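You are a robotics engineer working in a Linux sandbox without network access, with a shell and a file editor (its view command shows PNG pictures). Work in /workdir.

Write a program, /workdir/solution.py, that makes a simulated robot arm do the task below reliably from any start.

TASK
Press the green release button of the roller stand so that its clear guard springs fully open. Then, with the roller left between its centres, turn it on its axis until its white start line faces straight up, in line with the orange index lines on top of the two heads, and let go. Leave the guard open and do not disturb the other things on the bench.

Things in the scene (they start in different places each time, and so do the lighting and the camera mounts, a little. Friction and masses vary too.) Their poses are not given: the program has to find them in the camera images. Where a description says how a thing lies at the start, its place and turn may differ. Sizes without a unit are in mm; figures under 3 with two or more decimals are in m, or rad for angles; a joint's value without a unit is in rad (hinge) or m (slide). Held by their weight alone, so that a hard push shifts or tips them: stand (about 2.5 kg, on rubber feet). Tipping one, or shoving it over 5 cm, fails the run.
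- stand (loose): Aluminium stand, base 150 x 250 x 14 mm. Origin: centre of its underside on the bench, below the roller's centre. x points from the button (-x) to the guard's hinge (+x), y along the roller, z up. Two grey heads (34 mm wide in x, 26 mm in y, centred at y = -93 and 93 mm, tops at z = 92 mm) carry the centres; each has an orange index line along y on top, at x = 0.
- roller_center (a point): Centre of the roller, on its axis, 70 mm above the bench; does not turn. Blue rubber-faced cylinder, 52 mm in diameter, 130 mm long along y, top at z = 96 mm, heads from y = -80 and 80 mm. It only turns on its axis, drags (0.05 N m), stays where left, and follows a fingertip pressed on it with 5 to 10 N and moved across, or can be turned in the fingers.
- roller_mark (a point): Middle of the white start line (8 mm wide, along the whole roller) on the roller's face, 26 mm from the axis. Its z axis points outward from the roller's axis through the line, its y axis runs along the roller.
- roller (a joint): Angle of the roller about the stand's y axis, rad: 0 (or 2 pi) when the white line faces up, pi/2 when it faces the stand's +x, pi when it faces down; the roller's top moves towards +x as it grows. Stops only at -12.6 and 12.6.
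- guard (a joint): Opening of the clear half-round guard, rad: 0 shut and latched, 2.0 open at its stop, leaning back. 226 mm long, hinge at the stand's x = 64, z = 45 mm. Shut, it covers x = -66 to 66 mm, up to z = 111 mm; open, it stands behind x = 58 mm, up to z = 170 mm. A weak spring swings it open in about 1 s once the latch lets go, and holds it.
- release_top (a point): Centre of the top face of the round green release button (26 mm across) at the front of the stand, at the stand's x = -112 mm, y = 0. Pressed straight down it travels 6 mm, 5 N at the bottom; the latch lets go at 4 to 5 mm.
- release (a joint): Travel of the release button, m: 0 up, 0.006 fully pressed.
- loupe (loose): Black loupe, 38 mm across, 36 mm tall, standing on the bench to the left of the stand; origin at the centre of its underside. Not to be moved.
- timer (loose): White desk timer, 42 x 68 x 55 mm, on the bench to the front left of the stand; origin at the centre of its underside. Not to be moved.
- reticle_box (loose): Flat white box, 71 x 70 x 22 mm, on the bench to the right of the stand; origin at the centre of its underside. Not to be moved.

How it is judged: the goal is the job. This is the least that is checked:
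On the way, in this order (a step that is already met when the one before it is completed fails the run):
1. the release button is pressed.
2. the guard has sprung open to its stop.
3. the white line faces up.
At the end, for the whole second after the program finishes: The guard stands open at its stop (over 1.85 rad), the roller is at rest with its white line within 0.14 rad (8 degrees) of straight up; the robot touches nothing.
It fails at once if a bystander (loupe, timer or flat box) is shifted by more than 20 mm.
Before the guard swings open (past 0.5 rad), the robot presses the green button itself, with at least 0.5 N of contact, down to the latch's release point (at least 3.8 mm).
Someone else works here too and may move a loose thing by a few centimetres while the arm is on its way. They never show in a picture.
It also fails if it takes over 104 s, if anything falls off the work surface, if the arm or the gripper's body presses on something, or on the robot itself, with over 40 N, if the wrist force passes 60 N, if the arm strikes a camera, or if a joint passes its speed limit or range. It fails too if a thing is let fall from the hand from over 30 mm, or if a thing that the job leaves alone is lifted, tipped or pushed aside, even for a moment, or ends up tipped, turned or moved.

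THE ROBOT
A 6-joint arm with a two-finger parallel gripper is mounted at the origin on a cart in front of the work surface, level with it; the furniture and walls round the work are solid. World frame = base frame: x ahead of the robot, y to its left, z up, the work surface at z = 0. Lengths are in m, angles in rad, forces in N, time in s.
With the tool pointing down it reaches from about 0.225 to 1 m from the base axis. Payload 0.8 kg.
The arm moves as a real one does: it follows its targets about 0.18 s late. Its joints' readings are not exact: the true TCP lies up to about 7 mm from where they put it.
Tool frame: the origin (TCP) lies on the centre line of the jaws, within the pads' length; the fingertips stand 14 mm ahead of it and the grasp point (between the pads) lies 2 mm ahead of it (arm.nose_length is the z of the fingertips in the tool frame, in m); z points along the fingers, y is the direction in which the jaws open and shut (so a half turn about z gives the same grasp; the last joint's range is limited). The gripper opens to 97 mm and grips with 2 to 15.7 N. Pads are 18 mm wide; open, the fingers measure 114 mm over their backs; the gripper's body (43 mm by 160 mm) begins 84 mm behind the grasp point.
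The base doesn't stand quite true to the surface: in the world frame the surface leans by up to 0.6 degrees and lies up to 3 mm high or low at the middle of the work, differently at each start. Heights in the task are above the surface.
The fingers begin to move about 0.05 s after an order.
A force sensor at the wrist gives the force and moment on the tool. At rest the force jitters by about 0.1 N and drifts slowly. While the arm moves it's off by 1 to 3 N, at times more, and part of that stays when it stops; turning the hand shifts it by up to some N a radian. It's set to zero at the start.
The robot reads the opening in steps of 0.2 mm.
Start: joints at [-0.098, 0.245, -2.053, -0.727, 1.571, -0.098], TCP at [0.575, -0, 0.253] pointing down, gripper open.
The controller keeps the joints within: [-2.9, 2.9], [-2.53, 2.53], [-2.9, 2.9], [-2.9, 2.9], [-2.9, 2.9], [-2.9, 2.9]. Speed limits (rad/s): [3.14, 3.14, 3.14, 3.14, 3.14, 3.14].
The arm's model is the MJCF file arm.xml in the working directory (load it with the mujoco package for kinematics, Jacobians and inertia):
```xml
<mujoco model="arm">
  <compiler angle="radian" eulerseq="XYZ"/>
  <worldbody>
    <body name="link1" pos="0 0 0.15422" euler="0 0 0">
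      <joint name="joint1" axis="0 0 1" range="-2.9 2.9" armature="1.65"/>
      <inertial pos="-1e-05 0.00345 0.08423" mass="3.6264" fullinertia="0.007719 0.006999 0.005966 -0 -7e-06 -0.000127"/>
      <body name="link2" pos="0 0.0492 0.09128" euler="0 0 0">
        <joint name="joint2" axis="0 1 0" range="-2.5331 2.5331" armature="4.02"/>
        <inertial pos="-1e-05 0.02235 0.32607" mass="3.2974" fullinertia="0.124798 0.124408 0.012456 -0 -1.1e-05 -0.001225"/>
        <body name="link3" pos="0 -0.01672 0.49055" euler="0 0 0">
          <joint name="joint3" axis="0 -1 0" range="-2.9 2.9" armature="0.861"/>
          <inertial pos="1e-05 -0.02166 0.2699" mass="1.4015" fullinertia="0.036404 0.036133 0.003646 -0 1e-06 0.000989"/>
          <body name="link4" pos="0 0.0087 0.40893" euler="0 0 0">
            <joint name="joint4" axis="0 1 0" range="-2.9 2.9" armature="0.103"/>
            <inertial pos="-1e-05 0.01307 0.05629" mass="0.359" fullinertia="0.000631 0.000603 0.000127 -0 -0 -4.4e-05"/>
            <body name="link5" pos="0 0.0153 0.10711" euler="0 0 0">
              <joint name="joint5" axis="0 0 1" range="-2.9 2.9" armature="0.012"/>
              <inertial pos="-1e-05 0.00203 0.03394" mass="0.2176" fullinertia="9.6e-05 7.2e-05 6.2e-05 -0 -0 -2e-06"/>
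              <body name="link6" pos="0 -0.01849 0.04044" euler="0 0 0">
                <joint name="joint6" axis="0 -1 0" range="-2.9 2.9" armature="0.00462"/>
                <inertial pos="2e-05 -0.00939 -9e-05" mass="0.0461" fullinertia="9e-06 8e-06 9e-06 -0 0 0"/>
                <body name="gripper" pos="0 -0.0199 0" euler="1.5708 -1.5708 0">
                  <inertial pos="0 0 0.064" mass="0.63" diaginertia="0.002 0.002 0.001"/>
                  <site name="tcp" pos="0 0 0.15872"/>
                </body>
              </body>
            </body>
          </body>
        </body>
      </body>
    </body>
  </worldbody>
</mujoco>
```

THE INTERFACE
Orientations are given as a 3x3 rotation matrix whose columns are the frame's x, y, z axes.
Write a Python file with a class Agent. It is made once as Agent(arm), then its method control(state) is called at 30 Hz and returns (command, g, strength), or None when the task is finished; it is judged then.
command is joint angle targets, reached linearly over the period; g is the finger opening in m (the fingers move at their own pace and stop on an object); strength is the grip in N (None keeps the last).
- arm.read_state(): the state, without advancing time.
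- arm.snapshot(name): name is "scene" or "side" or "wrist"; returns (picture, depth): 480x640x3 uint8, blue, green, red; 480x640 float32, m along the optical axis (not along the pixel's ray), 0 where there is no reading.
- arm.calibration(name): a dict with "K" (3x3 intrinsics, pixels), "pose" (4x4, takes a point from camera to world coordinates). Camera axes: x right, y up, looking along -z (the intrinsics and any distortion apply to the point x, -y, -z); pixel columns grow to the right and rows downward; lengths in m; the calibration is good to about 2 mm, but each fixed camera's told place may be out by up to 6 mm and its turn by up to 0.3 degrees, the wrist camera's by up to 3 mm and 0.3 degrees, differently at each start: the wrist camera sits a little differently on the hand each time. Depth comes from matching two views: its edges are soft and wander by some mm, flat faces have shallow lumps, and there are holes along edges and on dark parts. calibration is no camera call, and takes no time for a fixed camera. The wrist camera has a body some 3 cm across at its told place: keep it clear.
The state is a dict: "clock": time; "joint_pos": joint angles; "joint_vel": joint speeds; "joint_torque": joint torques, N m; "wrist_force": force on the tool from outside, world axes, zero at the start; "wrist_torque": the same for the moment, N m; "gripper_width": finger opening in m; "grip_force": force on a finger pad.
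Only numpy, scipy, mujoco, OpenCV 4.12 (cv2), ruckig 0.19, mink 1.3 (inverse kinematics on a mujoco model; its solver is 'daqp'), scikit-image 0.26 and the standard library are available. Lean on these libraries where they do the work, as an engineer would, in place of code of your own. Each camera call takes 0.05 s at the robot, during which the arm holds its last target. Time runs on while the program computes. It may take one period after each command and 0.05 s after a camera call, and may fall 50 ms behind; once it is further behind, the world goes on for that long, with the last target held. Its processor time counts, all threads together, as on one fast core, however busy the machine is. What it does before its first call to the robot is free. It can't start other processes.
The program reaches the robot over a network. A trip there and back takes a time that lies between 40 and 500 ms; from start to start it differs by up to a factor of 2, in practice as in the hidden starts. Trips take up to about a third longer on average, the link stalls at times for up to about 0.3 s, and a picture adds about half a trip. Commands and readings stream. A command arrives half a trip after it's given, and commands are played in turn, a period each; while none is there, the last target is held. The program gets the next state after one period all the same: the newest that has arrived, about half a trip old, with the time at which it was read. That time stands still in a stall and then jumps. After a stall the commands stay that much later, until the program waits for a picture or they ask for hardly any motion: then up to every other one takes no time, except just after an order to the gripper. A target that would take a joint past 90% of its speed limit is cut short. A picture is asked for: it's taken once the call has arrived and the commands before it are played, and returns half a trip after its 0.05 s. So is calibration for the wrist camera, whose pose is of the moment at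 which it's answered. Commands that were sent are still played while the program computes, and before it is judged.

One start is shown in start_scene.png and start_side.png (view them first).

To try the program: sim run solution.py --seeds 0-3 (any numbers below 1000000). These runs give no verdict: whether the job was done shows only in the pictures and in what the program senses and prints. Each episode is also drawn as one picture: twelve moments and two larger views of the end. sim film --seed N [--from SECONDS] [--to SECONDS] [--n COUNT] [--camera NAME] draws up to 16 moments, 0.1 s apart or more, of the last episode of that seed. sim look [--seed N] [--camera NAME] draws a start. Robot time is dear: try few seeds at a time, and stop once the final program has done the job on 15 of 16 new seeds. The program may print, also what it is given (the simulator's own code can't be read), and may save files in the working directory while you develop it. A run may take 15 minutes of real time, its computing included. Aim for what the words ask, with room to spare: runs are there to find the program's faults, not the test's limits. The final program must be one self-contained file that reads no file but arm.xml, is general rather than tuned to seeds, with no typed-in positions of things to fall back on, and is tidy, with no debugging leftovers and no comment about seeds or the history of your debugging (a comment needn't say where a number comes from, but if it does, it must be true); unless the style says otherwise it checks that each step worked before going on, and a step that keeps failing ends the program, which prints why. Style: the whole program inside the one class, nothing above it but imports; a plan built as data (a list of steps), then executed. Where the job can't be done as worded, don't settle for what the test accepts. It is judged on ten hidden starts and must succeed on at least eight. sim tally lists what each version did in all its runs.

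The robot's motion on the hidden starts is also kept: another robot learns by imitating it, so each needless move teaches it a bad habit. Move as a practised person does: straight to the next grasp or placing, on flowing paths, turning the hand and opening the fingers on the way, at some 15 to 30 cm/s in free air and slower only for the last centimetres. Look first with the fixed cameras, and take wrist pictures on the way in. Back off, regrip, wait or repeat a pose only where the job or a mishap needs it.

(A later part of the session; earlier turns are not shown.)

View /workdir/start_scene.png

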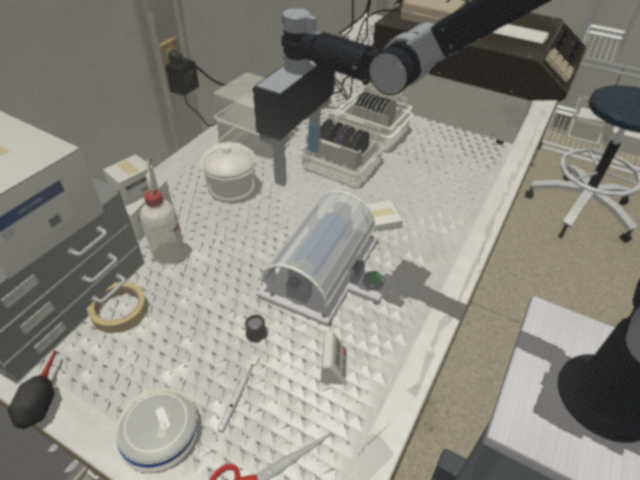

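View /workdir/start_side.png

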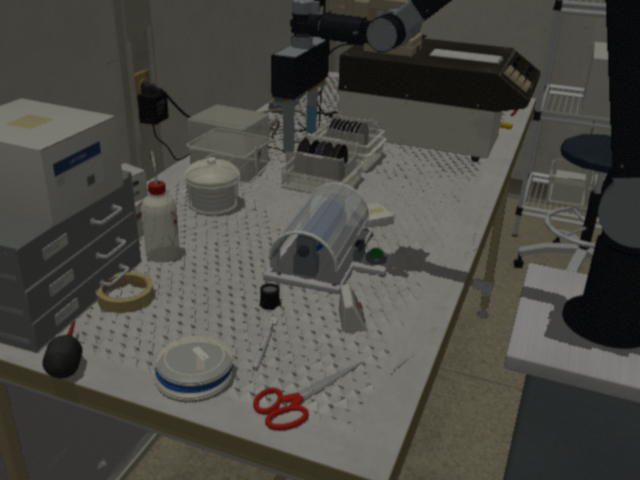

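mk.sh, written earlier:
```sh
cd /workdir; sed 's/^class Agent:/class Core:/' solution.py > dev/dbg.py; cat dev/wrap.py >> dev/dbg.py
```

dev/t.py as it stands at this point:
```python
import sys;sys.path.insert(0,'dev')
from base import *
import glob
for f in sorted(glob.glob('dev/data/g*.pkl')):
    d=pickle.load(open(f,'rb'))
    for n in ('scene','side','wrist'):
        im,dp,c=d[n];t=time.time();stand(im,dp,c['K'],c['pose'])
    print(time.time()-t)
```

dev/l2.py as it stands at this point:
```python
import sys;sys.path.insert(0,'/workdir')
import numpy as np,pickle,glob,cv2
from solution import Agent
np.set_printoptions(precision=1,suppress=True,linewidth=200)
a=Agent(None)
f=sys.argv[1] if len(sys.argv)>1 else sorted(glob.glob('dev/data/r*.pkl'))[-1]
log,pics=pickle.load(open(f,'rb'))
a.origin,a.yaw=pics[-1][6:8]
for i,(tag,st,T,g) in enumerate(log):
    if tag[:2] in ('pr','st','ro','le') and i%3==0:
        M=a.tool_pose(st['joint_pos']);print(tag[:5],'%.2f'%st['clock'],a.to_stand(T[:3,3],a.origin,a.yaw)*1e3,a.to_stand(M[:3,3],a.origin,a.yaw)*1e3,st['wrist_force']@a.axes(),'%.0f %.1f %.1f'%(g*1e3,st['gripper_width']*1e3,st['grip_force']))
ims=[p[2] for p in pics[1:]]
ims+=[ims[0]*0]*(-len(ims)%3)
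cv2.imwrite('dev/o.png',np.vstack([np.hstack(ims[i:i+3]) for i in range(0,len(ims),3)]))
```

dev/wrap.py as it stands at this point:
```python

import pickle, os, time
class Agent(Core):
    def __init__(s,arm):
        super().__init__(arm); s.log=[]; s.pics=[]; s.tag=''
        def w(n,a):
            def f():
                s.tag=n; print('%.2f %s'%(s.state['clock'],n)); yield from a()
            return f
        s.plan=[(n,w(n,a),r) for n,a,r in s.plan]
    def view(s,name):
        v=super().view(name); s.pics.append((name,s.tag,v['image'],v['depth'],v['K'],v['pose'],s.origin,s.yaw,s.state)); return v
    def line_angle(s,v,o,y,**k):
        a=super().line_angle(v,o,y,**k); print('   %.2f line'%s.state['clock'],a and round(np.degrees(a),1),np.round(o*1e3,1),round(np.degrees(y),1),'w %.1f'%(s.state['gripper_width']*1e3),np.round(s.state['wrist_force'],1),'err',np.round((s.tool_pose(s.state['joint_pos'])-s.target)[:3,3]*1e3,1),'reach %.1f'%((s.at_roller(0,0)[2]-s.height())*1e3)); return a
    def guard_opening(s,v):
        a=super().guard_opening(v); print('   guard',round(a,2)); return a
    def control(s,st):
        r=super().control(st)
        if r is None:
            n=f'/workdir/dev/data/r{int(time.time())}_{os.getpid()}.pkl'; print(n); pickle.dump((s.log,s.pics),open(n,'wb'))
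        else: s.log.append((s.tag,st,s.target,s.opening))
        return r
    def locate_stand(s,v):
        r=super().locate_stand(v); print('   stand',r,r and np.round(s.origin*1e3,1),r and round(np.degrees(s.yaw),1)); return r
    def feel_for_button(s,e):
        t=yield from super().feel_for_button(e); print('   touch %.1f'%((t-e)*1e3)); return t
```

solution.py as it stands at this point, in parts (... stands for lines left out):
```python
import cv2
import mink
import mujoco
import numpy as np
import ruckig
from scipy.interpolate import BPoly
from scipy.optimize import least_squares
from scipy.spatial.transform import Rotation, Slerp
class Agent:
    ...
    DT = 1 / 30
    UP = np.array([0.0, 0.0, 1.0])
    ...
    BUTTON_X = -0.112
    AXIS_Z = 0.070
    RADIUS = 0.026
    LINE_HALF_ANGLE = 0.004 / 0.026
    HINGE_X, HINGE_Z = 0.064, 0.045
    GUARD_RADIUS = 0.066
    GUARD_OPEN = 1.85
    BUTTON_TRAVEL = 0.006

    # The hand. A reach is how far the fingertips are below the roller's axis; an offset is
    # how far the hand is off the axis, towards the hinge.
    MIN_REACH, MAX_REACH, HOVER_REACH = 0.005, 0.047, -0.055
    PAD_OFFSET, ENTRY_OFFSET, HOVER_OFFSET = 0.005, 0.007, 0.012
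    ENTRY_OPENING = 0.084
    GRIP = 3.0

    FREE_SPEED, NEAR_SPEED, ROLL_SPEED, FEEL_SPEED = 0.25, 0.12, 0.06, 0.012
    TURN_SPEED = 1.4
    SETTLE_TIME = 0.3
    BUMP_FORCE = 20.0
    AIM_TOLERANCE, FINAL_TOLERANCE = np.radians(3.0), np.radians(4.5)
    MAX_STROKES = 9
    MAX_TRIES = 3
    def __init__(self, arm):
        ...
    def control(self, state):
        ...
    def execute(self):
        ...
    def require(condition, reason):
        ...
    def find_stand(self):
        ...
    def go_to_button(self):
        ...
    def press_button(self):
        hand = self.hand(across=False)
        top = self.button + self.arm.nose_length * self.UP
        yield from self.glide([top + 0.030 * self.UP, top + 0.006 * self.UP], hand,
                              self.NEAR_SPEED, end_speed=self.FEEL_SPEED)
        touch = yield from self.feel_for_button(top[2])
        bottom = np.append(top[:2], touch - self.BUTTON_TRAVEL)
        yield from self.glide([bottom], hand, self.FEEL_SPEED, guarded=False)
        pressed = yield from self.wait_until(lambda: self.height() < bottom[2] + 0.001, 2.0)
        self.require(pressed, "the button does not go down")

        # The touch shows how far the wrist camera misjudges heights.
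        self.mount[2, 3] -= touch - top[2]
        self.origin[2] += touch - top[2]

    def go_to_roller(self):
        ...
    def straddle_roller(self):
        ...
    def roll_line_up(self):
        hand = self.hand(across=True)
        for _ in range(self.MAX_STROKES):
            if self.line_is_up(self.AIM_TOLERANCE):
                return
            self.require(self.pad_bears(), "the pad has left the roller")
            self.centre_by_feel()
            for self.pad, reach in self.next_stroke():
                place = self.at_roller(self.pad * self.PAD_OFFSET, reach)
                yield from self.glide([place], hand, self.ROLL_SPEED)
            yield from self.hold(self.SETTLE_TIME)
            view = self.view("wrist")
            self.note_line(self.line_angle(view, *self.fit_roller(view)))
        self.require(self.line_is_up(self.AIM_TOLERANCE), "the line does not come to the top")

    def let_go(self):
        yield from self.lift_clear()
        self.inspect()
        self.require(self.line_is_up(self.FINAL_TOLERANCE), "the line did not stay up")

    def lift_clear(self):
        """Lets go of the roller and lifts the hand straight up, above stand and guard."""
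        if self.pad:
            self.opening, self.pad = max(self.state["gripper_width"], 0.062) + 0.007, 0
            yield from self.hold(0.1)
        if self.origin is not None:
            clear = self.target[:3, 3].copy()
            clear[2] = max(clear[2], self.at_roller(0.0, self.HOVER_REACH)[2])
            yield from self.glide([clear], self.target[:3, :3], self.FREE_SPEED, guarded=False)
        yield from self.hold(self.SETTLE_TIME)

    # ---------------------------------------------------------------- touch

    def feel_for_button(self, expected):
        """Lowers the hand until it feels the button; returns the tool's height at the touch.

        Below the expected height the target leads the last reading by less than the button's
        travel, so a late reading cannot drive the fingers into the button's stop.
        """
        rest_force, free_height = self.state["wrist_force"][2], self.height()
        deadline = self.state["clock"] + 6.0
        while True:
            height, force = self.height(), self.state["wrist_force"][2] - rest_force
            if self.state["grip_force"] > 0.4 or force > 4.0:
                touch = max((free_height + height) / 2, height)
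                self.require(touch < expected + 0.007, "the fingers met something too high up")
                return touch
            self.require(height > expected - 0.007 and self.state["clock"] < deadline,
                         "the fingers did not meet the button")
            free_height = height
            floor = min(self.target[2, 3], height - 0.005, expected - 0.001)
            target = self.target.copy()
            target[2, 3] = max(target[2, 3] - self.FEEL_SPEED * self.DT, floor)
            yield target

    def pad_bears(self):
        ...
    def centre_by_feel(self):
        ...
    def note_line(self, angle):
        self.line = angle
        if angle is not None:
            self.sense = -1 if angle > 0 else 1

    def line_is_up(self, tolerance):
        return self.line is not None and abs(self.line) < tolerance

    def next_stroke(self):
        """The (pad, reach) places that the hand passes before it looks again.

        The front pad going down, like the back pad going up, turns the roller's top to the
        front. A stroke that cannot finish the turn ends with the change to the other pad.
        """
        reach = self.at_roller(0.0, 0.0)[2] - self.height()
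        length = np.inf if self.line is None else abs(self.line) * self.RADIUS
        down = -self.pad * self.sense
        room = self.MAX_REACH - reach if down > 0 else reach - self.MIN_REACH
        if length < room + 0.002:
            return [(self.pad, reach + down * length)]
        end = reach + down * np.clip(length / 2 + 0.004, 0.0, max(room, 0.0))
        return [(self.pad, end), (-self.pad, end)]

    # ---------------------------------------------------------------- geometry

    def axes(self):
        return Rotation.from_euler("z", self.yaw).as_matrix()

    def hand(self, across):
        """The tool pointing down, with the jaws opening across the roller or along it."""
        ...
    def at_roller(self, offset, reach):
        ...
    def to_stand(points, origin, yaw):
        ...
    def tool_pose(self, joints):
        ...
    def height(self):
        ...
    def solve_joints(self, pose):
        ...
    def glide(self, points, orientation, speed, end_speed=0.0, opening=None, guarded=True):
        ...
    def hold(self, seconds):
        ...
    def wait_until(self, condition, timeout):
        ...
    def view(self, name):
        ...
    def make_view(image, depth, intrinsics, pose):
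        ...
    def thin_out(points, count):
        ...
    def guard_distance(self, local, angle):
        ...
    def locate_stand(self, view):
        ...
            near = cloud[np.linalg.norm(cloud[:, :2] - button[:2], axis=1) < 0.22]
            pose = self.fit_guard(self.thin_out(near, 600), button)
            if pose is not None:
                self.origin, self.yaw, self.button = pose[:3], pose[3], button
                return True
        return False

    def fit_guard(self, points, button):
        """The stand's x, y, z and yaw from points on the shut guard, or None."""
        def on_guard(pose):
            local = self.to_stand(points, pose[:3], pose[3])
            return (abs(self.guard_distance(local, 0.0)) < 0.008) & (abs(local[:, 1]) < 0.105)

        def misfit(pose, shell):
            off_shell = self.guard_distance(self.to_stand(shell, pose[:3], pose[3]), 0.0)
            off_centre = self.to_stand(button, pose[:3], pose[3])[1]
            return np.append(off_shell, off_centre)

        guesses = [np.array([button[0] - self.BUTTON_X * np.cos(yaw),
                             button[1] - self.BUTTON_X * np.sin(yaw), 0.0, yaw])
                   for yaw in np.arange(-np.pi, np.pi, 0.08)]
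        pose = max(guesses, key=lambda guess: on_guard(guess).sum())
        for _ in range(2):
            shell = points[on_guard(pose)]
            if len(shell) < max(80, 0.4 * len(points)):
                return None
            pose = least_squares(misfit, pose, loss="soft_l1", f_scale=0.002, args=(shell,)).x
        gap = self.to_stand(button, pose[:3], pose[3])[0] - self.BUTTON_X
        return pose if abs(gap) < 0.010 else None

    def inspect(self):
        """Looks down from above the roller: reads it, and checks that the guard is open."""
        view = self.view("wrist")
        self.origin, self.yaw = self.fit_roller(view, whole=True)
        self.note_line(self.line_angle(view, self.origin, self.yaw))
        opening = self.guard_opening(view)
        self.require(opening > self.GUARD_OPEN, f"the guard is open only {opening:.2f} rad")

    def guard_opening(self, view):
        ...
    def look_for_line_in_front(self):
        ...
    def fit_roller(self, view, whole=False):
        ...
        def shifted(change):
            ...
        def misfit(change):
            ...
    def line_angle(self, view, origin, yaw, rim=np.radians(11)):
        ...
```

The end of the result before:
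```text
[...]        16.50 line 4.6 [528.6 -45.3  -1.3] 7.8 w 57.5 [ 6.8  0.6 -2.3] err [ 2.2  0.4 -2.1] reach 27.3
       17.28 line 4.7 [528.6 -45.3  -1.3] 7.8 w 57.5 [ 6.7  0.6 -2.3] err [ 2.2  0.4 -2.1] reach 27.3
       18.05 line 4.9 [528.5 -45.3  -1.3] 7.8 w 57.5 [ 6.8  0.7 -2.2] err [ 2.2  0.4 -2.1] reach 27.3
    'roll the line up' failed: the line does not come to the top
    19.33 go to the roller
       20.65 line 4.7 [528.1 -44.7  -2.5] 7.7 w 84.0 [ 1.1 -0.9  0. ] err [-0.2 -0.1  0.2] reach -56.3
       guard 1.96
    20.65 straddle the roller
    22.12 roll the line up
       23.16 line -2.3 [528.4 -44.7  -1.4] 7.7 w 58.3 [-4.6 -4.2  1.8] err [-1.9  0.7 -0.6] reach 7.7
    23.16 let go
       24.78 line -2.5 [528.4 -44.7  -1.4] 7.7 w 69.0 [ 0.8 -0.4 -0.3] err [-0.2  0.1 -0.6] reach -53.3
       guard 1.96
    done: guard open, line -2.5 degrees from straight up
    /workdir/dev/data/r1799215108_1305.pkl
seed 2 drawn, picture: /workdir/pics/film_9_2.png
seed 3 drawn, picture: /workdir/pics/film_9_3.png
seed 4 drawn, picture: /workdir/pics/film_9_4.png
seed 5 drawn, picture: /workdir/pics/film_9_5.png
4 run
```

```bash
cd /workdir; cat > dev/t5.py <<'E'
import sys;sys.path.insert(0,'/workdir')
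import numpy as np,pickle,glob,cv2
from solution import Agent
np.set_printoptions(precision=1,suppress=True,linewidth=200)
a=Agent(None)
def show(f,t0,t1,step=2):
    log,pics=pickle.load(open(f,'rb'));a.origin,a.yaw=pics[-1][6:8];print(f)
    for i,(tag,st,T,g) in enumerate(log):
        if any(x<st['clock']<y for x,y in zip(t0,t1)) and i%step==0:
            M=a.tool_pose(st['joint_pos']);print(tag[:5],'%.2f'%st['clock'],a.to_stand(T[:3,3],a.origin,a.yaw)*1e3,a.to_stand(M[:3,3],a.origin,a.yaw)*1e3,st['wrist_force']@a.axes(),'%.0f %.1f %.1f'%(g*1e3,st['gripper_width']*1e3,st['grip_force']),st['joint_torque'][1:4])
    return pics
if __name__=='__main__':
  pics=show('dev/data/r1799215128_1300.pkl',(9.2,18.9,24.5),(11.6,20.2,25.8))
  show('dev/data/r1799215108_1305.pkl',(3.2,9),(4.8,12.6))
  v=a.make_view(*pics[0][2:6])
  o=a.fit_guard
  def fg(p,b):
    print(len(p),b*1e3);r=o(p,b);print(r)
    L=a.to_stand(p,a.origin,a.yaw);print((abs(a.guard_distance(L,0))<.012).mean());return r
  a.fit_guard=fg;a.locate_stand(v)
E
python dev/t5.py
```

```text
dev/data/r1799215128_1300.pkl
strad 9.27 [-5.4  0.5 80. ] [ -3.2   0.6 101. ] [ 0.1 -0.6 -0.9] 0 84.0 0.0 [-4.6  1.5 -2.4]
strad 9.30 [-5.4  0.5 80. ] [-3.5  0.5 97.4] [ 0.2 -0.6 -0. ] 0 84.0 0.0 [-5.7  1.4 -2.4]
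strad 9.38 [-5.4  0.5 80. ] [-4.3  0.5 90. ] [-0.3 -0.3  0.4] 0 84.0 0.0 [-8.7  1.3 -2.4]
strad 9.47 [-5.4  0.5 80. ] [-5.2  0.5 83.7] [ 0.  -0.3 -0.3] 0 84.0 0.0 [-10.3   1.3  -2.4]
strad 9.53 [-5.4  0.5 80. ] [-5.4  0.5 81.5] [-0.2 -0.9 -0.3] 0 84.0 0.0 [-9.3  1.1 -2.4]
strad 9.58 [-5.4  0.5 80. ] [-5.3  0.4 80.8] [-0.4 -0.8 -0.1] 0 84.0 0.0 [-8.2  1.  -2.3]
strad 9.62 [-5.4  0.5 80. ] [-5.3  0.5 80.7] [-0.6 -0.7  0. ] 0 83.8 0.0 [-7.5  0.9 -2.4]
strad 9.71 [-5.4  0.5 80. ] [-5.1  0.5 80.6] [-0.3 -0.6  0.3] 0 74.9 0.0 [-6.6  0.8 -2.3]
roll  9.80 [-5.4  0.5 80. ] [-5.1  0.5 80.6] [ 3.5 -0.7 -3.8] 0 62.1 3.3 [-6.4  0.8 -2.3]
roll  9.87 [-5.4  0.5 79.4] [-4.3  0.5 81.1] [ 5.6 -0.4 -1.6] 0 60.6 3.0 [-6.1  0.7 -1.1]
roll  9.93 [-5.4  0.5 77.2] [-4.3  0.5 81.1] [ 5.7 -0.6 -1.6] 0 60.6 3.0 [-6.   0.7 -1.2]
roll  10.00 [-5.3  0.5 73.6] [-4.3  0.5 81.1] [ 5.5 -0.5 -1.4] 0 60.6 3.0 [-6.   0.7 -1.2]
roll  10.06 [-5.3  0.5 69.7] [-4.3  0.5 81.1] [ 5.6 -0.5 -1.4] 0 60.6 3.0 [-6.   0.6 -1.2]
roll  10.12 [-5.2  0.5 65.7] [-4.3  0.5 81.1] [ 5.6 -0.5 -1.4] 0 60.6 3.0 [-6.   0.6 -1.2]
roll  10.19 [-5.2  0.5 61.8] [-4.3  0.5 81.1] [ 5.6 -0.5 -1.5] 0 60.6 3.0 [-6.   0.6 -1.2]
roll  10.27 [-5.1  0.5 57.8] [-4.3  0.5 81.1] [ 5.6 -0.5 -1.6] 0 60.6 3.0 [-5.6  0.7 -1.3]
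roll  10.32 [-5.1  0.5 54.2] [-4.3  0.5 81.1] [ 5.5 -0.6 -1.3] 0 60.6 3.0 [-4.1  0.6 -1.4]
roll  10.40 [-5.1  0.5 52. ] [-3.6  0.4 80.9] [ 5.3 -0.8  2.4] 0 59.2 3.0 [-1.7  0.4 -0.6]
roll  10.47 [-5.   0.5 51.4] [-3.3  0.5 79.6] [ 5.2 -0.7  2.2] 0 58.4 3.0 [-0.7  0.1 -0.7]
roll  10.53 [-5.   0.5 51.4] [-3.   0.5 77.4] [ 5.5 -0.3  2.3] 0 58.0 3.0 [-1.5 -0.1 -0.7]
roll  10.60 [-5.   0.5 51.4] [-2.8  0.5 73.7] [ 5.6 -0.3  2.3] 0 57.7 3.0 [-2.5 -0.5 -0.7]
roll  10.65 [-5.   0.5 51.4] [-2.7  0.5 70.9] [6.2 0.5 1.8] 0 57.5 3.0 [-3.  -0.6 -0.8]
roll  10.72 [-5.   0.5 51.4] [-2.5  0.6 66.6] [5.6 0.9 2.3] 0 57.2 3.0 [-3.4 -0.9 -0.8]
roll  10.79 [-5.   0.5 51.4] [-2.4  0.6 62.8] [5.7 0.  2.2] 0 57.2 3.0 [-4.4 -1.  -0.8]
roll  11.46 [-5.1  0.5 51.2] [-2.4  0.6 53.5] [5.8 0.8 2.2] 0 56.8 3.0 [-5.1 -1.2 -0.8]
roll  11.51 [-5.1  0.5 50.9] [-2.4  0.6 53.5] [5.7 0.7 2.3] 0 56.8 3.0 [-5.1 -1.2 -0.8]
roll  11.58 [-5.1  0.5 50.9] [-2.5  0.6 53.5] [5.9 0.7 2.1] 0 56.8 3.0 [-5.1 -1.2 -0.8]
roll  18.97 [-5.   0.5 50.9] [-2.5  0.6 53. ] [5.9 0.9 2.1] 69 56.8 3.0 [-5.3 -1.2 -0.8]
roll  18.97 [-5.   0.5 51. ] [-2.5  0.6 53. ] [5.9 0.9 2.1] 69 56.8 3.0 [-5.3 -1.2 -0.8]
roll  18.97 [-5.   0.5 51.6] [-2.5  0.6 53. ] [5.9 0.9 2.1] 69 56.8 3.0 [-5.3 -1.2 -0.8]
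roll  19.16 [-5.   0.5 53.8] [-2.4  0.6 53. ] [5.8 0.9 2.1] 69 56.8 3.0 [-5.2 -1.2 -0.8]
roll  19.23 [-5.   0.5 58.7] [-2.4  0.6 53. ] [5.8 0.9 2.1] 69 56.8 3.0 [-5.3 -1.2 -0.8]
roll  19.28 [-5.   0.5 66.5] [-2.4  0.6 53. ] [5.8 0.9 2.1] 69 56.8 3.0 [-5.2 -1.2 -0.8]
roll  19.33 [-5.   0.5 77. ] [-2.4  0.6 53. ] [5.9 0.9 2.1] 69 56.8 3.0 [-5.2 -1.2 -0.8]
roll  19.42 [-5.   0.5 89.2] [-3.5  0.5 52.4] [-0.2 -0.4 -0.4] 69 61.8 0.0 [-6.5  0.2 -0.6]
roll  19.49 [ -5.    0.5 101.8] [-4.6  0.5 51.5] [-0.  -0.4 -0.5] 69 67.5 0.0 [-7.6  0.5 -0.7]
roll  19.56 [ -5.    0.5 114. ] [-4.9  0.5 51.2] [-0.3 -0.2 -0.3] 69 68.6 0.0 [-9.1  0.3 -0.6]
roll  19.63 [ -5.    0.5 124.5] [-5.4  0.5 50.9] [-0.3 -0.7 -0. ] 69 68.9 0.0 [-19.8   0.4  -0.5]
roll  19.70 [ -5.    0.5 132.3] [-6.5  0.5 50.2] [-0.7 -0.7 -0.7] 69 69.0 0.0 [-36.1   0.6  -0.6]
roll  19.76 [ -5.    0.5 137.2] [-7.3  0.4 52. ] [-0.1 -0.7 -0.5] 69 69.0 0.0 [-39.1   1.   -0.6]
roll  19.82 [ -5.    0.5 139.4] [-7.5  0.4 57. ] [ 0.1 -0.6 -0.4] 69 69.0 0.0 [-38.2   1.8  -0.6]
roll  19.88 [ -5.    0.5 140. ] [-7.6  0.4 64.6] [-1.  -0.2 -0.4] 69 69.0 0.0 [-34.5   3.   -0.5]
roll  19.95 [ -5.    0.5 140. ] [-8.2  0.4 76.1] [ 0.2  0.3 -1.4] 69 69.0 0.0 [-32.2   5.3  -0.5]
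roll  20.02 [ -5.    0.5 140. ] [-9.   0.4 88.7] [-0.3 -0.8  0.4] 69 69.0 0.1 [-30.4   7.6  -0.4]
roll  20.09 [ -5.    0.5 140. ] [-10.4   0.4  99.7] [-0.8  0.3 -0.2] 69 69.0 0.0 [-26.9   9.   -0.6]
roll  20.17 [ -5.    0.5 140. ] [-10.4   0.4 112. ] [-0.3 -0.4  0. ] 69 69.0 0.0 [-23.5   8.6  -0.6]
let g 24.57 [-5.1  0.2 69.6] [-4.7  0.  70.8] [5.9 0.1 2.3] 69 61.5 3.0 [-4.6  2.1 -0.7]
let g 24.66 [-5.1  0.2 69.6] [-4.7  0.  70.8] [5.9 0.1 2.3] 69 61.5 3.0 [-4.6  2.1 -0.7]
let g 24.73 [-5.1  0.2 70.2] [-4.7  0.  70.8] [5.9 0.1 2.3] 69 61.5 3.0 [-4.6  2.1 -0.7]
let g 24.76 [-5.1  0.2 72.6] [-4.7 -0.  70.8] [5.9 0.1 2.3] 69 61.5 3.0 [-4.6  2.1 -0.7]
let g 24.86 [-5.1  0.2 77.8] [-4.7  0.  70.8] [5.9 0.  2.3] 69 61.5 3.0 [-4.6  2.1 -0.7]
let g 24.92 [-5.1  0.2 85.9] [-4.7  0.  70.8] [5.9 0.1 2.2] 69 61.5 3.0 [-4.6  2.1 -0.7]
let g 24.97 [-5.1  0.2 96.1] [-5.2 -0.  70.4] [-0.9 -0.1 -0.8] 69 63.9 0.0 [-5.8  2.3 -0.8]
let g 25.06 [ -5.1   0.2 107.2] [-5.5 -0.  69.8] [-0.6 -0.4 -0.4] 69 68.3 0.0 [-7.1  2.7 -0.7]
let g 25.06 [ -5.1   0.2 117.9] [-5.5 -0.  69.8] [-0.6 -0.4 -0.4] 69 68.3 0.0 [-7.1  2.7 -0.7]
let g 25.19 [ -5.1   0.2 127.2] [-6.1  0.  69.2] [ 0.2 -0.1 -0.4] 69 69.0 0.0 [-16.2   3.6  -0.6]
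let g 25.26 [ -5.1   0.2 134. ] [-7.2 -0.  68.5] [ 0.2 -0.5 -1.3] 69 69.0 0.0 [-33.4   4.3  -0.6]
let g 25.32 [ -5.1   0.2 137.6] [-8.1 -0.1 69.4] [-0.7 -0.7 -1.6] 69 69.0 0.0 [-33.5   5.2  -0.8]
let g 25.38 [ -5.1   0.2 139. ] [-8.  -0.1 73. ] [-0.9 -1.2 -0.2] 69 69.0 0.0 [-26.9   6.1  -0.6]
let g 25.45 [ -5.1   0.2 139.2] [-8.1 -0.1 76.6] [-0.7 -0.8 -1.2] 69 69.0 0.0 [-33.2   7.5  -0.5]
let g 25.52 [ -5.1   0.2 139.2] [-8.3 -0.  82.8] [-0.5 -0.7  0.1] 69 69.0 0.1 [-36.5   8.1  -0.5]
let g 25.59 [ -5.1   0.2 139.2] [-7.9 -0.  91.4] [-0.8 -0.2  0.3] 69 69.0 0.0 [-32.3   8.5  -0.6]
let g 25.66 [ -5.1   0.2 139.2] [ -7.5  -0.1 101.5] [-0.1 -0.4  0.6] 69 69.0 0.0 [-29.1   8.6  -0.5]
let g 25.73 [ -5.1   0.2 139.2] [ -7.1  -0.1 111.7] [-1.  -0.8  1. ] 69 69.0 0.0 [-25.8   8.6  -0.6]
let g 25.79 [ -5.1   0.2 139.2] [ -6.8  -0.  121. ] [-0.6 -0.7  0.1] 69 69.0 0.0 [-22.8   8.6  -0.6]
dev/data/r1799215108_1305.pkl
press 3.27 [-109.     4.9   57.7] [-111.3    5.   101.7] [-0.7  0.1  1.2] 0 0.5 0.0 [ 6.3 -0.3 -2.4]
press 3.33 [-108.9    4.9   54.6] [-110.9    4.9   98.6] [-0.8 -0.4  1.5] 0 0.5 0.0 [ 6.3 -0.4 -2.5]
press 3.38 [-108.9    4.9   53.2] [-110.5    4.7   93.6] [-0.  -0.   0.9] 0 0.5 0.0 [ 4.1 -0.5 -2.5]
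press 3.43 [-108.9    4.9   52.4] [-110.2    4.6   88.4] [-1.  -0.5  0.2] 0 0.5 0.0 [ 2.5 -0.6 -2.4]
press 3.53 [-108.9    4.9   51.6] [-109.7    4.4   77.2] [-0.2 -0.3 -0.4] 0 0.5 0.0 [-1.7 -1.  -2.4]
press 3.58 [-108.9    4.9   50.8] [-109.6    4.3   71.8] [ 0.1 -0.7 -0.2] 0 0.5 0.0 [-2.9 -1.1 -2.4]
press 3.67 [-108.9    4.9   50. ] [-109.6    4.3   62.9] [ 0.4  0.6 -0.8] 0 0.5 0.0 [-7.1 -1.3 -2.4]
press 3.68 [-108.9    4.9   49.2] [-109.6    4.3   62.2] [ 0.7  0.3 -0.3] 0 0.5 0.0 [-7.4 -1.4 -2.4]
press 3.81 [-108.9    4.9   48.4] [-109.7    4.3   55.3] [ 0.1 -0.5 -0.5] 0 0.5 0.0 [-7.7 -1.5 -2.3]
press 3.87 [-108.9    4.9   47.6] [-109.5    4.3   53.8] [ 0.3 -0.6 -0.3] 0 0.5 0.0 [-6.2 -1.6 -2.3]
press 3.94 [-108.9    4.9   46.8] [-109.3    4.2   52.7] [-0.3 -0.4  0.3] 0 0.5 0.0 [-5.1 -1.7 -2.3]
press 3.99 [-108.9    4.9   46. ] [-109.2    4.1   52.2] [-0.1 -0.3  0.4] 0 0.5 0.0 [-4.4 -1.7 -2.4]
press 4.07 [-108.9    4.9   45.8] [-109.     4.1   51.4] [ 0.1 -0.4  0.5] 0 0.5 0.0 [-3.9 -1.7 -2.4]
press 4.13 [-108.9    4.9   45.7] [-109.     4.    50.7] [-0.2 -0.1  0.1] 0 0.5 0.0 [-3.9 -1.8 -2.3]
press 4.21 [-108.9    4.9   45.5] [-108.9    4.    49.8] [-0.8 -0.1  2.5] 0 0.5 1.1 [-3.4 -1.8 -2.2]
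press 4.26 [-108.9    4.9   44.9] [-109.     4.    49.2] [-0.7  0.5  2.8] 0 0.5 1.3 [-3.2 -1.8 -2.2]
press 4.34 [-108.9    4.9   44.5] [-109.     4.1   48.2] [-0.8  0.3  3.9] 0 0.5 1.6 [-3.1 -1.8 -2.2]
press 4.40 [-108.9    4.9   44.5] [-109.     4.1   47.5] [-0.6  0.3  4. ] 0 0.5 1.8 [-3.4 -1.8 -2.1]
press 4.47 [-108.9    4.9   44.5] [-109.     4.1   46.7] [-0.5  0.8  4.4] 0 0.5 2.0 [-3.8 -1.8 -1.9]
press 4.54 [-108.9    4.9   44.5] [-109.     4.1   46.3] [-0.3  0.1  3.9] 0 0.5 1.7 [-3.3 -1.8 -1.9]
press 4.60 [-108.9    4.9   44.5] [-109.     4.1   46. ] [ 0.1 -0.5  4.4] 0 0.5 1.9 [-2.8 -1.8 -1.8]
press 4.67 [-108.9    4.9   44.5] [-108.9    4.2   45.6] [-0.3 -1.8  4.4] 0 0.5 2.0 [-2.7 -1.8 -1.8]
go to 4.73 [-108.9    4.9   44.6] [-109.     4.2   45.2] [-0.2 -2.   4.7] 0 0.5 2.1 [-3.2 -1.8 -1.7]
roll  9.05 [ 8.2 -0.7 78.6] [ 6.1 -0.7 79.4] [-5.6 -0.7  2. ] 0 64.2 3.0 [-5.7  4.  -2.6]
roll  9.10 [ 8.  -0.6 75.6] [ 6.1 -0.7 79.4] [-5.4 -0.3  2.1] 0 64.0 3.0 [-5.7  3.7 -2.7]
roll  9.17 [ 7.7 -0.6 71.8] [ 6.1 -0.7 79.4] [-5.3 -0.1  2.1] 0 64.0 3.0 [-5.7  3.7 -2.7]
roll  9.24 [ 7.4 -0.6 67.9] [ 6.1 -0.7 79.4] [-5.2 -0.1  2.1] 0 64.0 3.0 [-5.7  3.7 -2.7]
roll  9.31 [ 7.1 -0.6 64. ] [ 6.1 -0.7 79.4] [-5.3 -0.1  2.1] 0 64.0 3.0 [-5.2  3.7 -2.7]
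roll  9.34 [ 6.8 -0.6 60. ] [ 6.1 -0.7 79.4] [-5.3 -0.2  2. ] 0 64.0 3.0 [-4.2  3.7 -2.8]
roll  9.44 [ 6.5 -0.6 56.1] [ 6.  -0.6 78.5] [-5.4 -0.1  2.3] 0 63.9 3.0 [-3.7  3.1 -3.4]
roll  9.51 [ 6.2 -0.6 52.2] [ 6.2 -0.6 76.9] [-5.4 -0.1  2.5] 0 64.2 3.0 [-3.1  3.2 -3.3]
roll  9.57 [ 5.9 -0.6 48.3] [ 5.8 -0.6 74.2] [-5.7 -1.   2.3] 0 63.6 3.0 [-3.9  3.4 -3.3]
roll  9.64 [ 5.6 -0.6 44.4] [ 5.6 -0.6 70.9] [-5.1 -1.3  2.7] 0 63.0 3.0 [-4.7  3.2 -3.3]
roll  9.71 [ 5.3 -0.6 40.9] [ 5.3 -0.5 67.1] [-4.3  0.1  2.7] 0 62.4 3.0 [-5.2  3.3 -3.3]
roll  9.77 [ 5.1 -0.6 38.7] [ 4.9 -0.5 63.7] [-4.7 -0.9  3. ] 0 61.6 3.0 [-5.5  3.3 -3.3]
roll  9.85 [ 5.1 -0.6 38.1] [ 4.4 -0.5 58.8] [-5.3 -0.2  2.1] 0 59.9 2.9 [-5.9  3.3 -3.3]
roll  9.92 [ 5.1 -0.6 38.1] [ 4.1 -0.5 55. ] [-5.1  0.9  2.3] 0 59.2 3.0 [-6.2  3.1 -3.2]
roll  9.97 [ 4.4 -0.6 38.1] [ 3.8 -0.4 51.6] [-5.2  0.4  2.6] 0 58.6 3.0 [-6.1  3.  -3.2]
roll  10.03 [ 2.3 -0.6 38.1] [ 3.6 -0.4 48.4] [-5.5  0.2  2.9] 0 58.1 3.0 [-6.1  3.  -3.2]
roll  10.08 [-0.7 -0.6 38.1] [ 3.4 -0.4 45.7] [-5.5  0.   2.5] 0 57.7 3.0 [-6.9  2.9 -3.2]
roll  10.18 [-3.4 -0.6 38.1] [ 2.9 -0.3 41.2] [-5.4  0.6  2.4] 0 56.8 3.0 [-9.2  2.9 -3.2]
roll  10.24 [-4.7 -0.6 38.1] [ 2.6 -0.3 39.1] [-5.3  0.   1.6] 0 56.2 3.0 [-9.6  2.8 -3.1]
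roll  10.31 [-4.9 -0.6 38.1] [ 2.5 -0.3 37.9] [-5.   0.5  1.9] 0 55.9 3.0 [-8.9  2.7 -3.2]
roll  10.38 [-4.9 -0.6 38.1] [ 2.2 -0.3 37.5] [-5.   0.4  2. ] 0 55.4 3.0 [-8.4  2.3 -3.1]
roll  10.44 [-4.9 -0.6 38.1] [ 1.3 -0.3 37.3] [-5.2  1.2  2.2] 0 53.5 3.0 [-9.4  2.  -3.1]
roll  10.52 [-4.9 -0.6 38.1] [ 0.1 -0.3 37.3] [ 4.4  0.9 -3.9] 0 51.2 3.0 [-12.3  -0.4  -2.3]
roll  10.57 [-4.9 -0.6 38.1] [ 0.2 -0.4 37.6] [ 6.   1.3 -2.6] 0 51.2 3.0 [-14.5  -2.1  -2.1]
roll  10.64 [-4.9 -0.6 38.1] [-0.4 -0.4 37.8] [ 7.   2.  -1.2] 0 52.4 3.0 [-16.3  -2.7  -1.7]
roll  11.15 [-4.9 -0.6 38.7] [-1.9 -0.4 37.8] [6.9 1.6 1.6] 0 55.6 3.0 [-17.   -3.2  -1.2]
roll  11.21 [-4.9 -0.6 40.9] [-2.  -0.4 37.8] [6.9 1.5 1.7] 0 55.6 3.0 [-17.   -3.2  -1.2]
roll  11.28 [-5.  -0.6 44.4] [-2.  -0.4 37.8] [7.1 1.5 1.7] 0 55.6 3.0 [-17.   -3.2  -1.2]
roll  11.32 [-5.  -0.6 48.4] [-2.  -0.4 37.8] [6.9 1.6 1.7] 0 55.6 3.0 [-17.   -3.2  -1.2]
roll  11.40 [-5.1 -0.6 52.3] [-1.9 -0.4 37.8] [7.  1.6 1.6] 0 55.6 3.0 [-17.2  -3.2  -1.2]
roll  11.47 [-5.1 -0.6 56.1] [-2.  -0.4 37.8] [6.9 1.7 1.8] 0 55.7 3.0 [-19.7  -3.2  -1. ]
roll  11.54 [-5.1 -0.6 59.1] [-2.  -0.4 37.8] [6.8 1.5 1.9] 0 55.7 3.0 [-27.1  -3.3  -0.2]
roll  11.62 [-5.1 -0.6 60.4] [-2.7 -0.4 37.9] [ 7.2  0.5 -1.6] 0 56.9 3.0 [-32.1  -2.7  -0.1]
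roll  11.68 [-5.1 -0.6 60.6] [-3.4 -0.3 39.5] [ 7.  -0.4 -1.7] 0 58.1 3.0 [-31.8  -2.4  -0.1]
roll  11.75 [-5.1 -0.6 60.6] [-3.5 -0.4 42.5] [ 6. -0. -3.] 0 58.4 3.0 [-30.3  -2.4  -0.1]
roll  11.81 [-5.1 -0.6 60.6] [-3.5 -0.4 45.7] [ 5.9  0.2 -2.4] 0 58.1 3.0 [-29.3  -2.4  -0.1]
roll  11.88 [-5.1 -0.6 60.6] [-3.3 -0.4 49.5] [ 6.7 -0.5 -1.5] 0 57.8 3.0 [-27.7  -2.3  -0.1]
roll  11.93 [-5.1 -0.6 60.6] [-3.2 -0.5 52.6] [ 7.2  0.2 -2. ] 0 57.5 3.0 [-25.9  -2.3  -0.1]
roll  12.01 [-5.1 -0.6 60.6] [-3.  -0.5 55.5] [ 7.1  0.8 -1.6] 0 57.2 3.0 [-24.9  -2.2  -0. ]
roll  12.45 [-5.3 -0.6 60.3] [-3.2 -0.5 57.7] [ 6.9 -0.3 -2.4] 0 57.5 3.0 [-27.3  -2.1  -0. ]
roll  12.53 [-5.4 -0.6 60. ] [-3.2 -0.5 57.7] [ 6.9 -0.3 -2.3] 0 57.5 3.0 [-27.4  -2.1  -0.1]
606 [433.  -52.5  24.6]
None
0.5775577557755776
```

```bash
cd /workdir; rm dev/data/r1799215148_1303.pkl; cat > dev/ed.py <<'E'
s=open('/workdir/solution.py').read()
def between(a,b,new):
    global s
    i=s.index(a);j=s.index(b,i);s=s[:i]+new+s[j:]
def rep(a,b):
    global s
    assert s.count(a)==1,a
    s=s.replace(a,b)
def save(): open('/workdir/solution.py','w').write(s)
E
python - <<'E'
import sys;sys.path.insert(0,'dev')
from ed import *
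rep('0.005, 0.007, 0.012','0.006, 0.007, 0.012')
rep('''    ENTRY_OPENING = 0.084
    GRIP = 3.0
''','''    ENTRY_OPENING, EXIT_OPENING = 0.084, 0.078
    GRIP = 3.0
    SHORTFALL = 0.0024  # how far short of its target the arm stops under the pad's load
''')
rep('top + 0.006 * self.UP]','top + 0.007 * self.UP]')
rep('''        bottom = np.append(top[:2], touch - self.BUTTON_TRAVEL)
''','''        bottom = np.append(top[:2], touch - self.BUTTON_TRAVEL - 0.001)
''')
rep('''        pressed = yield from self.wait_until(lambda: self.height() < bottom[2] + 0.001, 2.0)
''','''        pressed = yield from self.wait_until(lambda: touch - self.height() > self.LATCH_TRAVEL, 2.0)
''')
rep('    BUTTON_TRAVEL = 0.006\n','    BUTTON_TRAVEL, LATCH_TRAVEL = 0.006, 0.005\n')
rep('height - 0.005, expected - 0.001)','height - 0.005, expected)')
rep('''        for _ in range(self.MAX_STROKES):''','''        for stroke in range(self.MAX_STROKES):''')
rep('in self.next_stroke():','in self.next_stroke(first=stroke == 0):')
between('    def lift_clear','    # ---------------------------------------------------------------- touch','''    def lift_clear(self):
        """Lets go of the roller and lifts the hand above stand and guard."""
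        if self.origin is not None:
            here, clear = self.target[:3, 3], self.at_roller(0.0, self.HOVER_REACH)
            if self.pad:
                self.opening, self.pad = self.EXIT_OPENING, 0
                yield from self.hold(0.15)
                path = [np.append(clear[:2], here[2] + 0.005), clear]
            else:
                path = [np.append(here[:2], max(here[2], clear[2]))]
            yield from self.glide(path, self.target[:3, :3], self.FREE_SPEED, guarded=False)
        yield from self.hold(self.SETTLE_TIME)

''')
between('    def next_stroke','    # ---------------------------------------------------------------- geometry','''    def next_stroke(self, first):
        """The (pad, reach) places that the hand passes before it looks again.

        The front pad going down, like the back pad going up, turns the roller's top to the
        front. A stroke that cannot finish the turn ends with the change to the other pad.
        """
        level = self.at_roller(0.0, 0.0)[2]
        reach, ordered = level - self.height(), level - self.target[2, 3]
        length = np.inf if self.line is None else abs(self.line) * self.RADIUS
        down = -self.pad * self.sense
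        room = self.MAX_REACH - reach if down > 0 else reach - self.MIN_REACH

        # On the first way down the front pad's load helps the arm along.
        lead = 0.0 if first and self.pad > 0 else max(self.SHORTFALL, down * (ordered - reach))
        if length < room + 0.002:
            return [(self.pad, reach + down * (length + lead))]
        end = reach + down * np.clip(length / 2 + 0.004, 0.0, max(room, 0.0))
        return [(self.pad, end), (-self.pad, end)]

''')
between('    def fit_guard','    def inspect','''    def fit_guard(self, points, button):
        """The stand's x, y, z and yaw from points on the shut guard, or None."""
        def split(pose, tolerance):
            """The points over the stand: those on the guard's shell, and the rest."""
            local = self.to_stand(points, pose[:3], pose[3])
            over = (abs(local[:, :2]) < [self.GUARD_RADIUS, 0.105]).all(axis=1)
            close = abs(self.guard_distance(local, 0.0)) < tolerance
            return points[over & close], points[over & ~close]

        def misfit(pose, shell):
            off_shell = self.guard_distance(self.to_stand(shell, pose[:3], pose[3]), 0.0)
            off_centre = self.to_stand(button, pose[:3], pose[3])[1]
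            return np.append(off_shell, off_centre)

        guesses = [np.array([button[0] - self.BUTTON_X * np.cos(yaw),
                             button[1] - self.BUTTON_X * np.sin(yaw), 0.0, yaw])
                   for yaw in np.arange(-np.pi, np.pi, 0.08)]
        pose = max(guesses, key=lambda guess: len(split(guess, 0.015)[0]))
        for tolerance in (0.015, 0.006):
            shell, rest = split(pose, tolerance)
            if len(shell) < max(80, 2 * len(rest)):
                return None
            pose = least_squares(misfit, pose, loss="soft_l1", f_scale=0.002, args=(shell,)).x
        gap = self.to_stand(button, pose[:3], pose[3])[0] - self.BUTTON_X
        return pose if abs(gap) < 0.010 else None

''')
save()
E
sed -i 's/pickle.dump((s.log,s.pics)/pickle.dump((s.log,s.pics[:12])/' dev/wrap.py
cat > dev/t6.py <<'E'
import sys;sys.path.insert(0,'/workdir')
import numpy as np,pickle,glob,time
from solution import Agent
np.set_printoptions(precision=1,suppress=True,linewidth=200)
a=Agent(None)
V=[(n,d[n][0],d[n][1],d[n][2]['K'],d[n][2]['pose']) for f in sorted(glob.glob('dev/data/g*')) for d in [pickle.load(open(f,'rb'))] for n in ('scene','side','wrist')]
V+=[(p[0]+' '+p[1],*p[2:6]) for f in sorted(glob.glob('dev/data/r*')) for p in pickle.load(open(f,'rb'))[1][:4]]
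for n,*v in V:
    t=time.process_time();r=a.locate_stand(a.make_view(*v));print(n,r,r and (a.origin*1e3,round(np.degrees(a.yaw),1)),'%.3f'%(time.process_time()-t))
E
python dev/t6.py; sh dev/mk.sh; sim run dev/dbg.py --seeds 2,4,6,7
```

```text
scene True (array([541.3, -83.5,  -9.7]), np.float64(-16.1)) 0.033
side True (array([553. , -86.4,  -8.7]), np.float64(-15.9)) 0.024
wrist True (array([534.9, -91.7,  -3.6]), np.float64(-16.4)) 0.029
scene True (array([571.2, -16.5,  -5.5]), np.float64(-8.4)) 0.029
side True (array([566.4, -14. ,  -0.6]), np.float64(-8.0)) 0.027
wrist True (array([560.4, -17. ,  -2.5]), np.float64(-8.6)) 0.029
scene True (array([541.5, -37.5,   1.5]), np.float64(-19.8)) 0.030
side True (array([544.3, -32.9,  -6.9]), np.float64(-18.5)) 0.027
wrist True (array([539.5, -39.7,  -0.2]), np.float64(-19.4)) 0.027
scene find the stand True (array([571.2, -16.2,  -5.5]), np.float64(-8.5)) 0.031
wrist go to the button True (array([560.6, -17.6,  -3.2]), np.float64(-9.1)) 0.032
wrist go to the roller False False 0.020
side go to the roller False False 0.016
scene find the stand True (array([ 527.5, -119.1,   -1.2]), np.float64(3.4)) 0.029
wrist go to the button True (array([ 519.9, -120.4,   -5.3]), np.float64(3.7)) 0.033
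wrist go to the roller False False 0.022
side go to the roller False False 0.015
scene find the stand True (array([538.2, -36.9,  -1.3]), np.float64(8.2)) 0.030
wrist go to the button True (array([529.3, -38.4,  -6.4]), np.float64(8.3)) 0.032
wrist go to the roller False False 0.017
side go to the roller False False 0.015
scene find the stand True (array([541.4, -83.8,  -9.7]), np.float64(-16.1)) 0.030
side find the stand True (array([551.6, -88.1,  -7.9]), np.float64(-17.0)) 0.028
wrist go to the button True (array([534.7, -90.6,  -4.4]), np.float64(-16.6)) 0.033
wrist go to the roller False False 0.019
seed 2: ran (14.39 s, 0.05 s of it while the program computed)
  peaks (forces smoothed over 0.04 s; joint_speed as a share of its limit): {'wrist_N': 19.85, 'joint_speed': 0.44}
  printed:
    0.00 find the stand
       stand True [541.4 -83.8  -9.7] -16.1
    0.74 go to the button
       stand True [534.6 -90.8  -4.7] -16.5
    3.01 press the button
       touch 1.5
    5.33 go to the roller
       7.78 line -64.5 [537.1 -91.7  -2.4] -16.8 w 84.0 [-0.9 -0.3 -0.3] err [-0.1  0.1  0.1] reach -54.3
       guard 1.96
    7.78 straddle the roller
    9.38 roll the line up
       11.01 line -0.3 [537.6 -91.8  -2.2] -16.5 w 59.2 [ 6.  -0.7  2.1] err [ 2.2 -0.7  2. ] reach 34.1
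    11.01 let go
       12.93 line 0.2 [537.5 -92.1  -1.5] -16.5 w 78.1 [-0.7 -0.6  0. ] err [-0.3  0.1 -0.6] reach -53.5
       guard 1.96
    done: guard open, line +0.2 degrees from straight up
    /workdir/dev/data/r1799215258_1424.pkl
seed 4: ran (15.27 s)
  peaks (forces smoothed over 0.04 s; joint_speed as a share of its limit): {'wrist_N': 18.36, 'joint_speed': 0.42}
  printed:
    0.00 find the stand
       stand True [614.6  16.6   4.9] -17.0
    0.90 go to the button
       stand True [611.   12.8  -3.8] -17.3
    3.15 press the button
       touch 3.6
    5.72 go to the roller
       8.26 line -63.9 [611.1  10.2   1. ] -16.7 w 84.0 [ 0.9  1.8 -0.1] err [-0.   0.1  0.1] reach -53.9
       guard 1.96
    8.26 straddle the roller
    9.99 roll the line up
       11.72 line -2.5 [611.2  10.2   1.5] -16.6 w 56.8 [ 5.4 -3.2  2.3] err [ 3.3 -1.7  2.7] reach 32.9
    11.72 let go
       13.78 line -2.3 [611.5  10.3   1.8] -16.6 w 78.1 [ 0.5  1.4 -0.2] err [-0.3  1.4 -0.5] reach -53.7
       guard 1.96
    done: guard open, line -2.3 degrees from straight up
    /workdir/dev/data/r1799215259_1431.pkl
seed 6: ran (13.46 s)
  peaks (forces smoothed over 0.04 s; joint_speed as a share of its limit): {'wrist_N': 13.58, 'joint_speed': 0.45}
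  printed:
    0.00 find the stand
       stand True [613.  -45.5   5.3] -5.2
    0.57 go to the button
       stand True [ 6.036e+02 -5.350e+01 -1.000e-01] -5.1
    2.54 press the button
       touch -0.0
    4.95 go to the roller
       7.33 line 68.4 [604.8 -54.    1. ] -5.0 w 84.0 [ 0.1 -0.8  0.5] err [-0.8 -0.6 -0.4] reach -53.4
       guard 1.96
    7.33 straddle the roller
    8.77 roll the line up
       10.24 line -1.3 [604.  -53.9   1.1] -4.9 w 58.7 [-6.2 -1.9  2.1] err [-2.1  1.1 -0.9] reach 36.5
    10.24 let go
       12.05 line -1.2 [603.9 -55.6   1. ] -5.0 w 78.1 [-0.2 -0.9  0. ] err [-0.5  0.2 -0.9] reach -54.1
       guard 1.96
    done: guard open, line -1.2 degrees from straight up
    /workdir/dev/data/r1799215258_1430.pkl
seed 7: ran (13.34 s)
  peaks (forces smoothed over 0.04 s; joint_speed as a share of its limit): {'wrist_N': 16.46, 'joint_speed': 0.44}
  printed:
    0.00 find the stand
       stand True [598.7 -21.4  -2.3] -13.3
    0.54 go to the button
       stand True [595.9 -26.9  -2. ] -13.7
    2.49 press the button
       touch 1.2
    4.70 go to the roller
       7.07 line 70.4 [ 5.968e+02 -3.080e+01  2.000e-01] -13.9 w 84.0 [-0.5 -0.8  0.1] err [-0.1  0.1  0.1] reach -54.0
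       guard 1.96
    7.07 straddle the roller
    8.47 roll the line up
       9.96 line -0.7 [ 5.972e+02 -3.090e+01  5.000e-01] -13.9 w 58.7 [-5.4  4.2  2.4] err [-2.1  0.7 -0.9] reach 37.3
    9.96 let go
       11.93 line -1.2 [ 5.968e+02 -3.110e+01  3.000e-01] -13.8 w 78.1 [ 0.2 -1.  -0.2] err [-0.2 -0.9 -0.2] reach -54.7
       guard 1.96
    done: guard open, line -1.2 degrees from straight up
    /workdir/dev/data/r1799215259_1429.pkl
seed 2 drawn, picture: /workdir/pics/film_13_2.png
seed 4 drawn, picture: /workdir/pics/film_13_4.png
seed 6 drawn, picture: /workdir/pics/film_13_6.png
seed 7 drawn, picture: /workdir/pics/film_13_7.png
4 run
```

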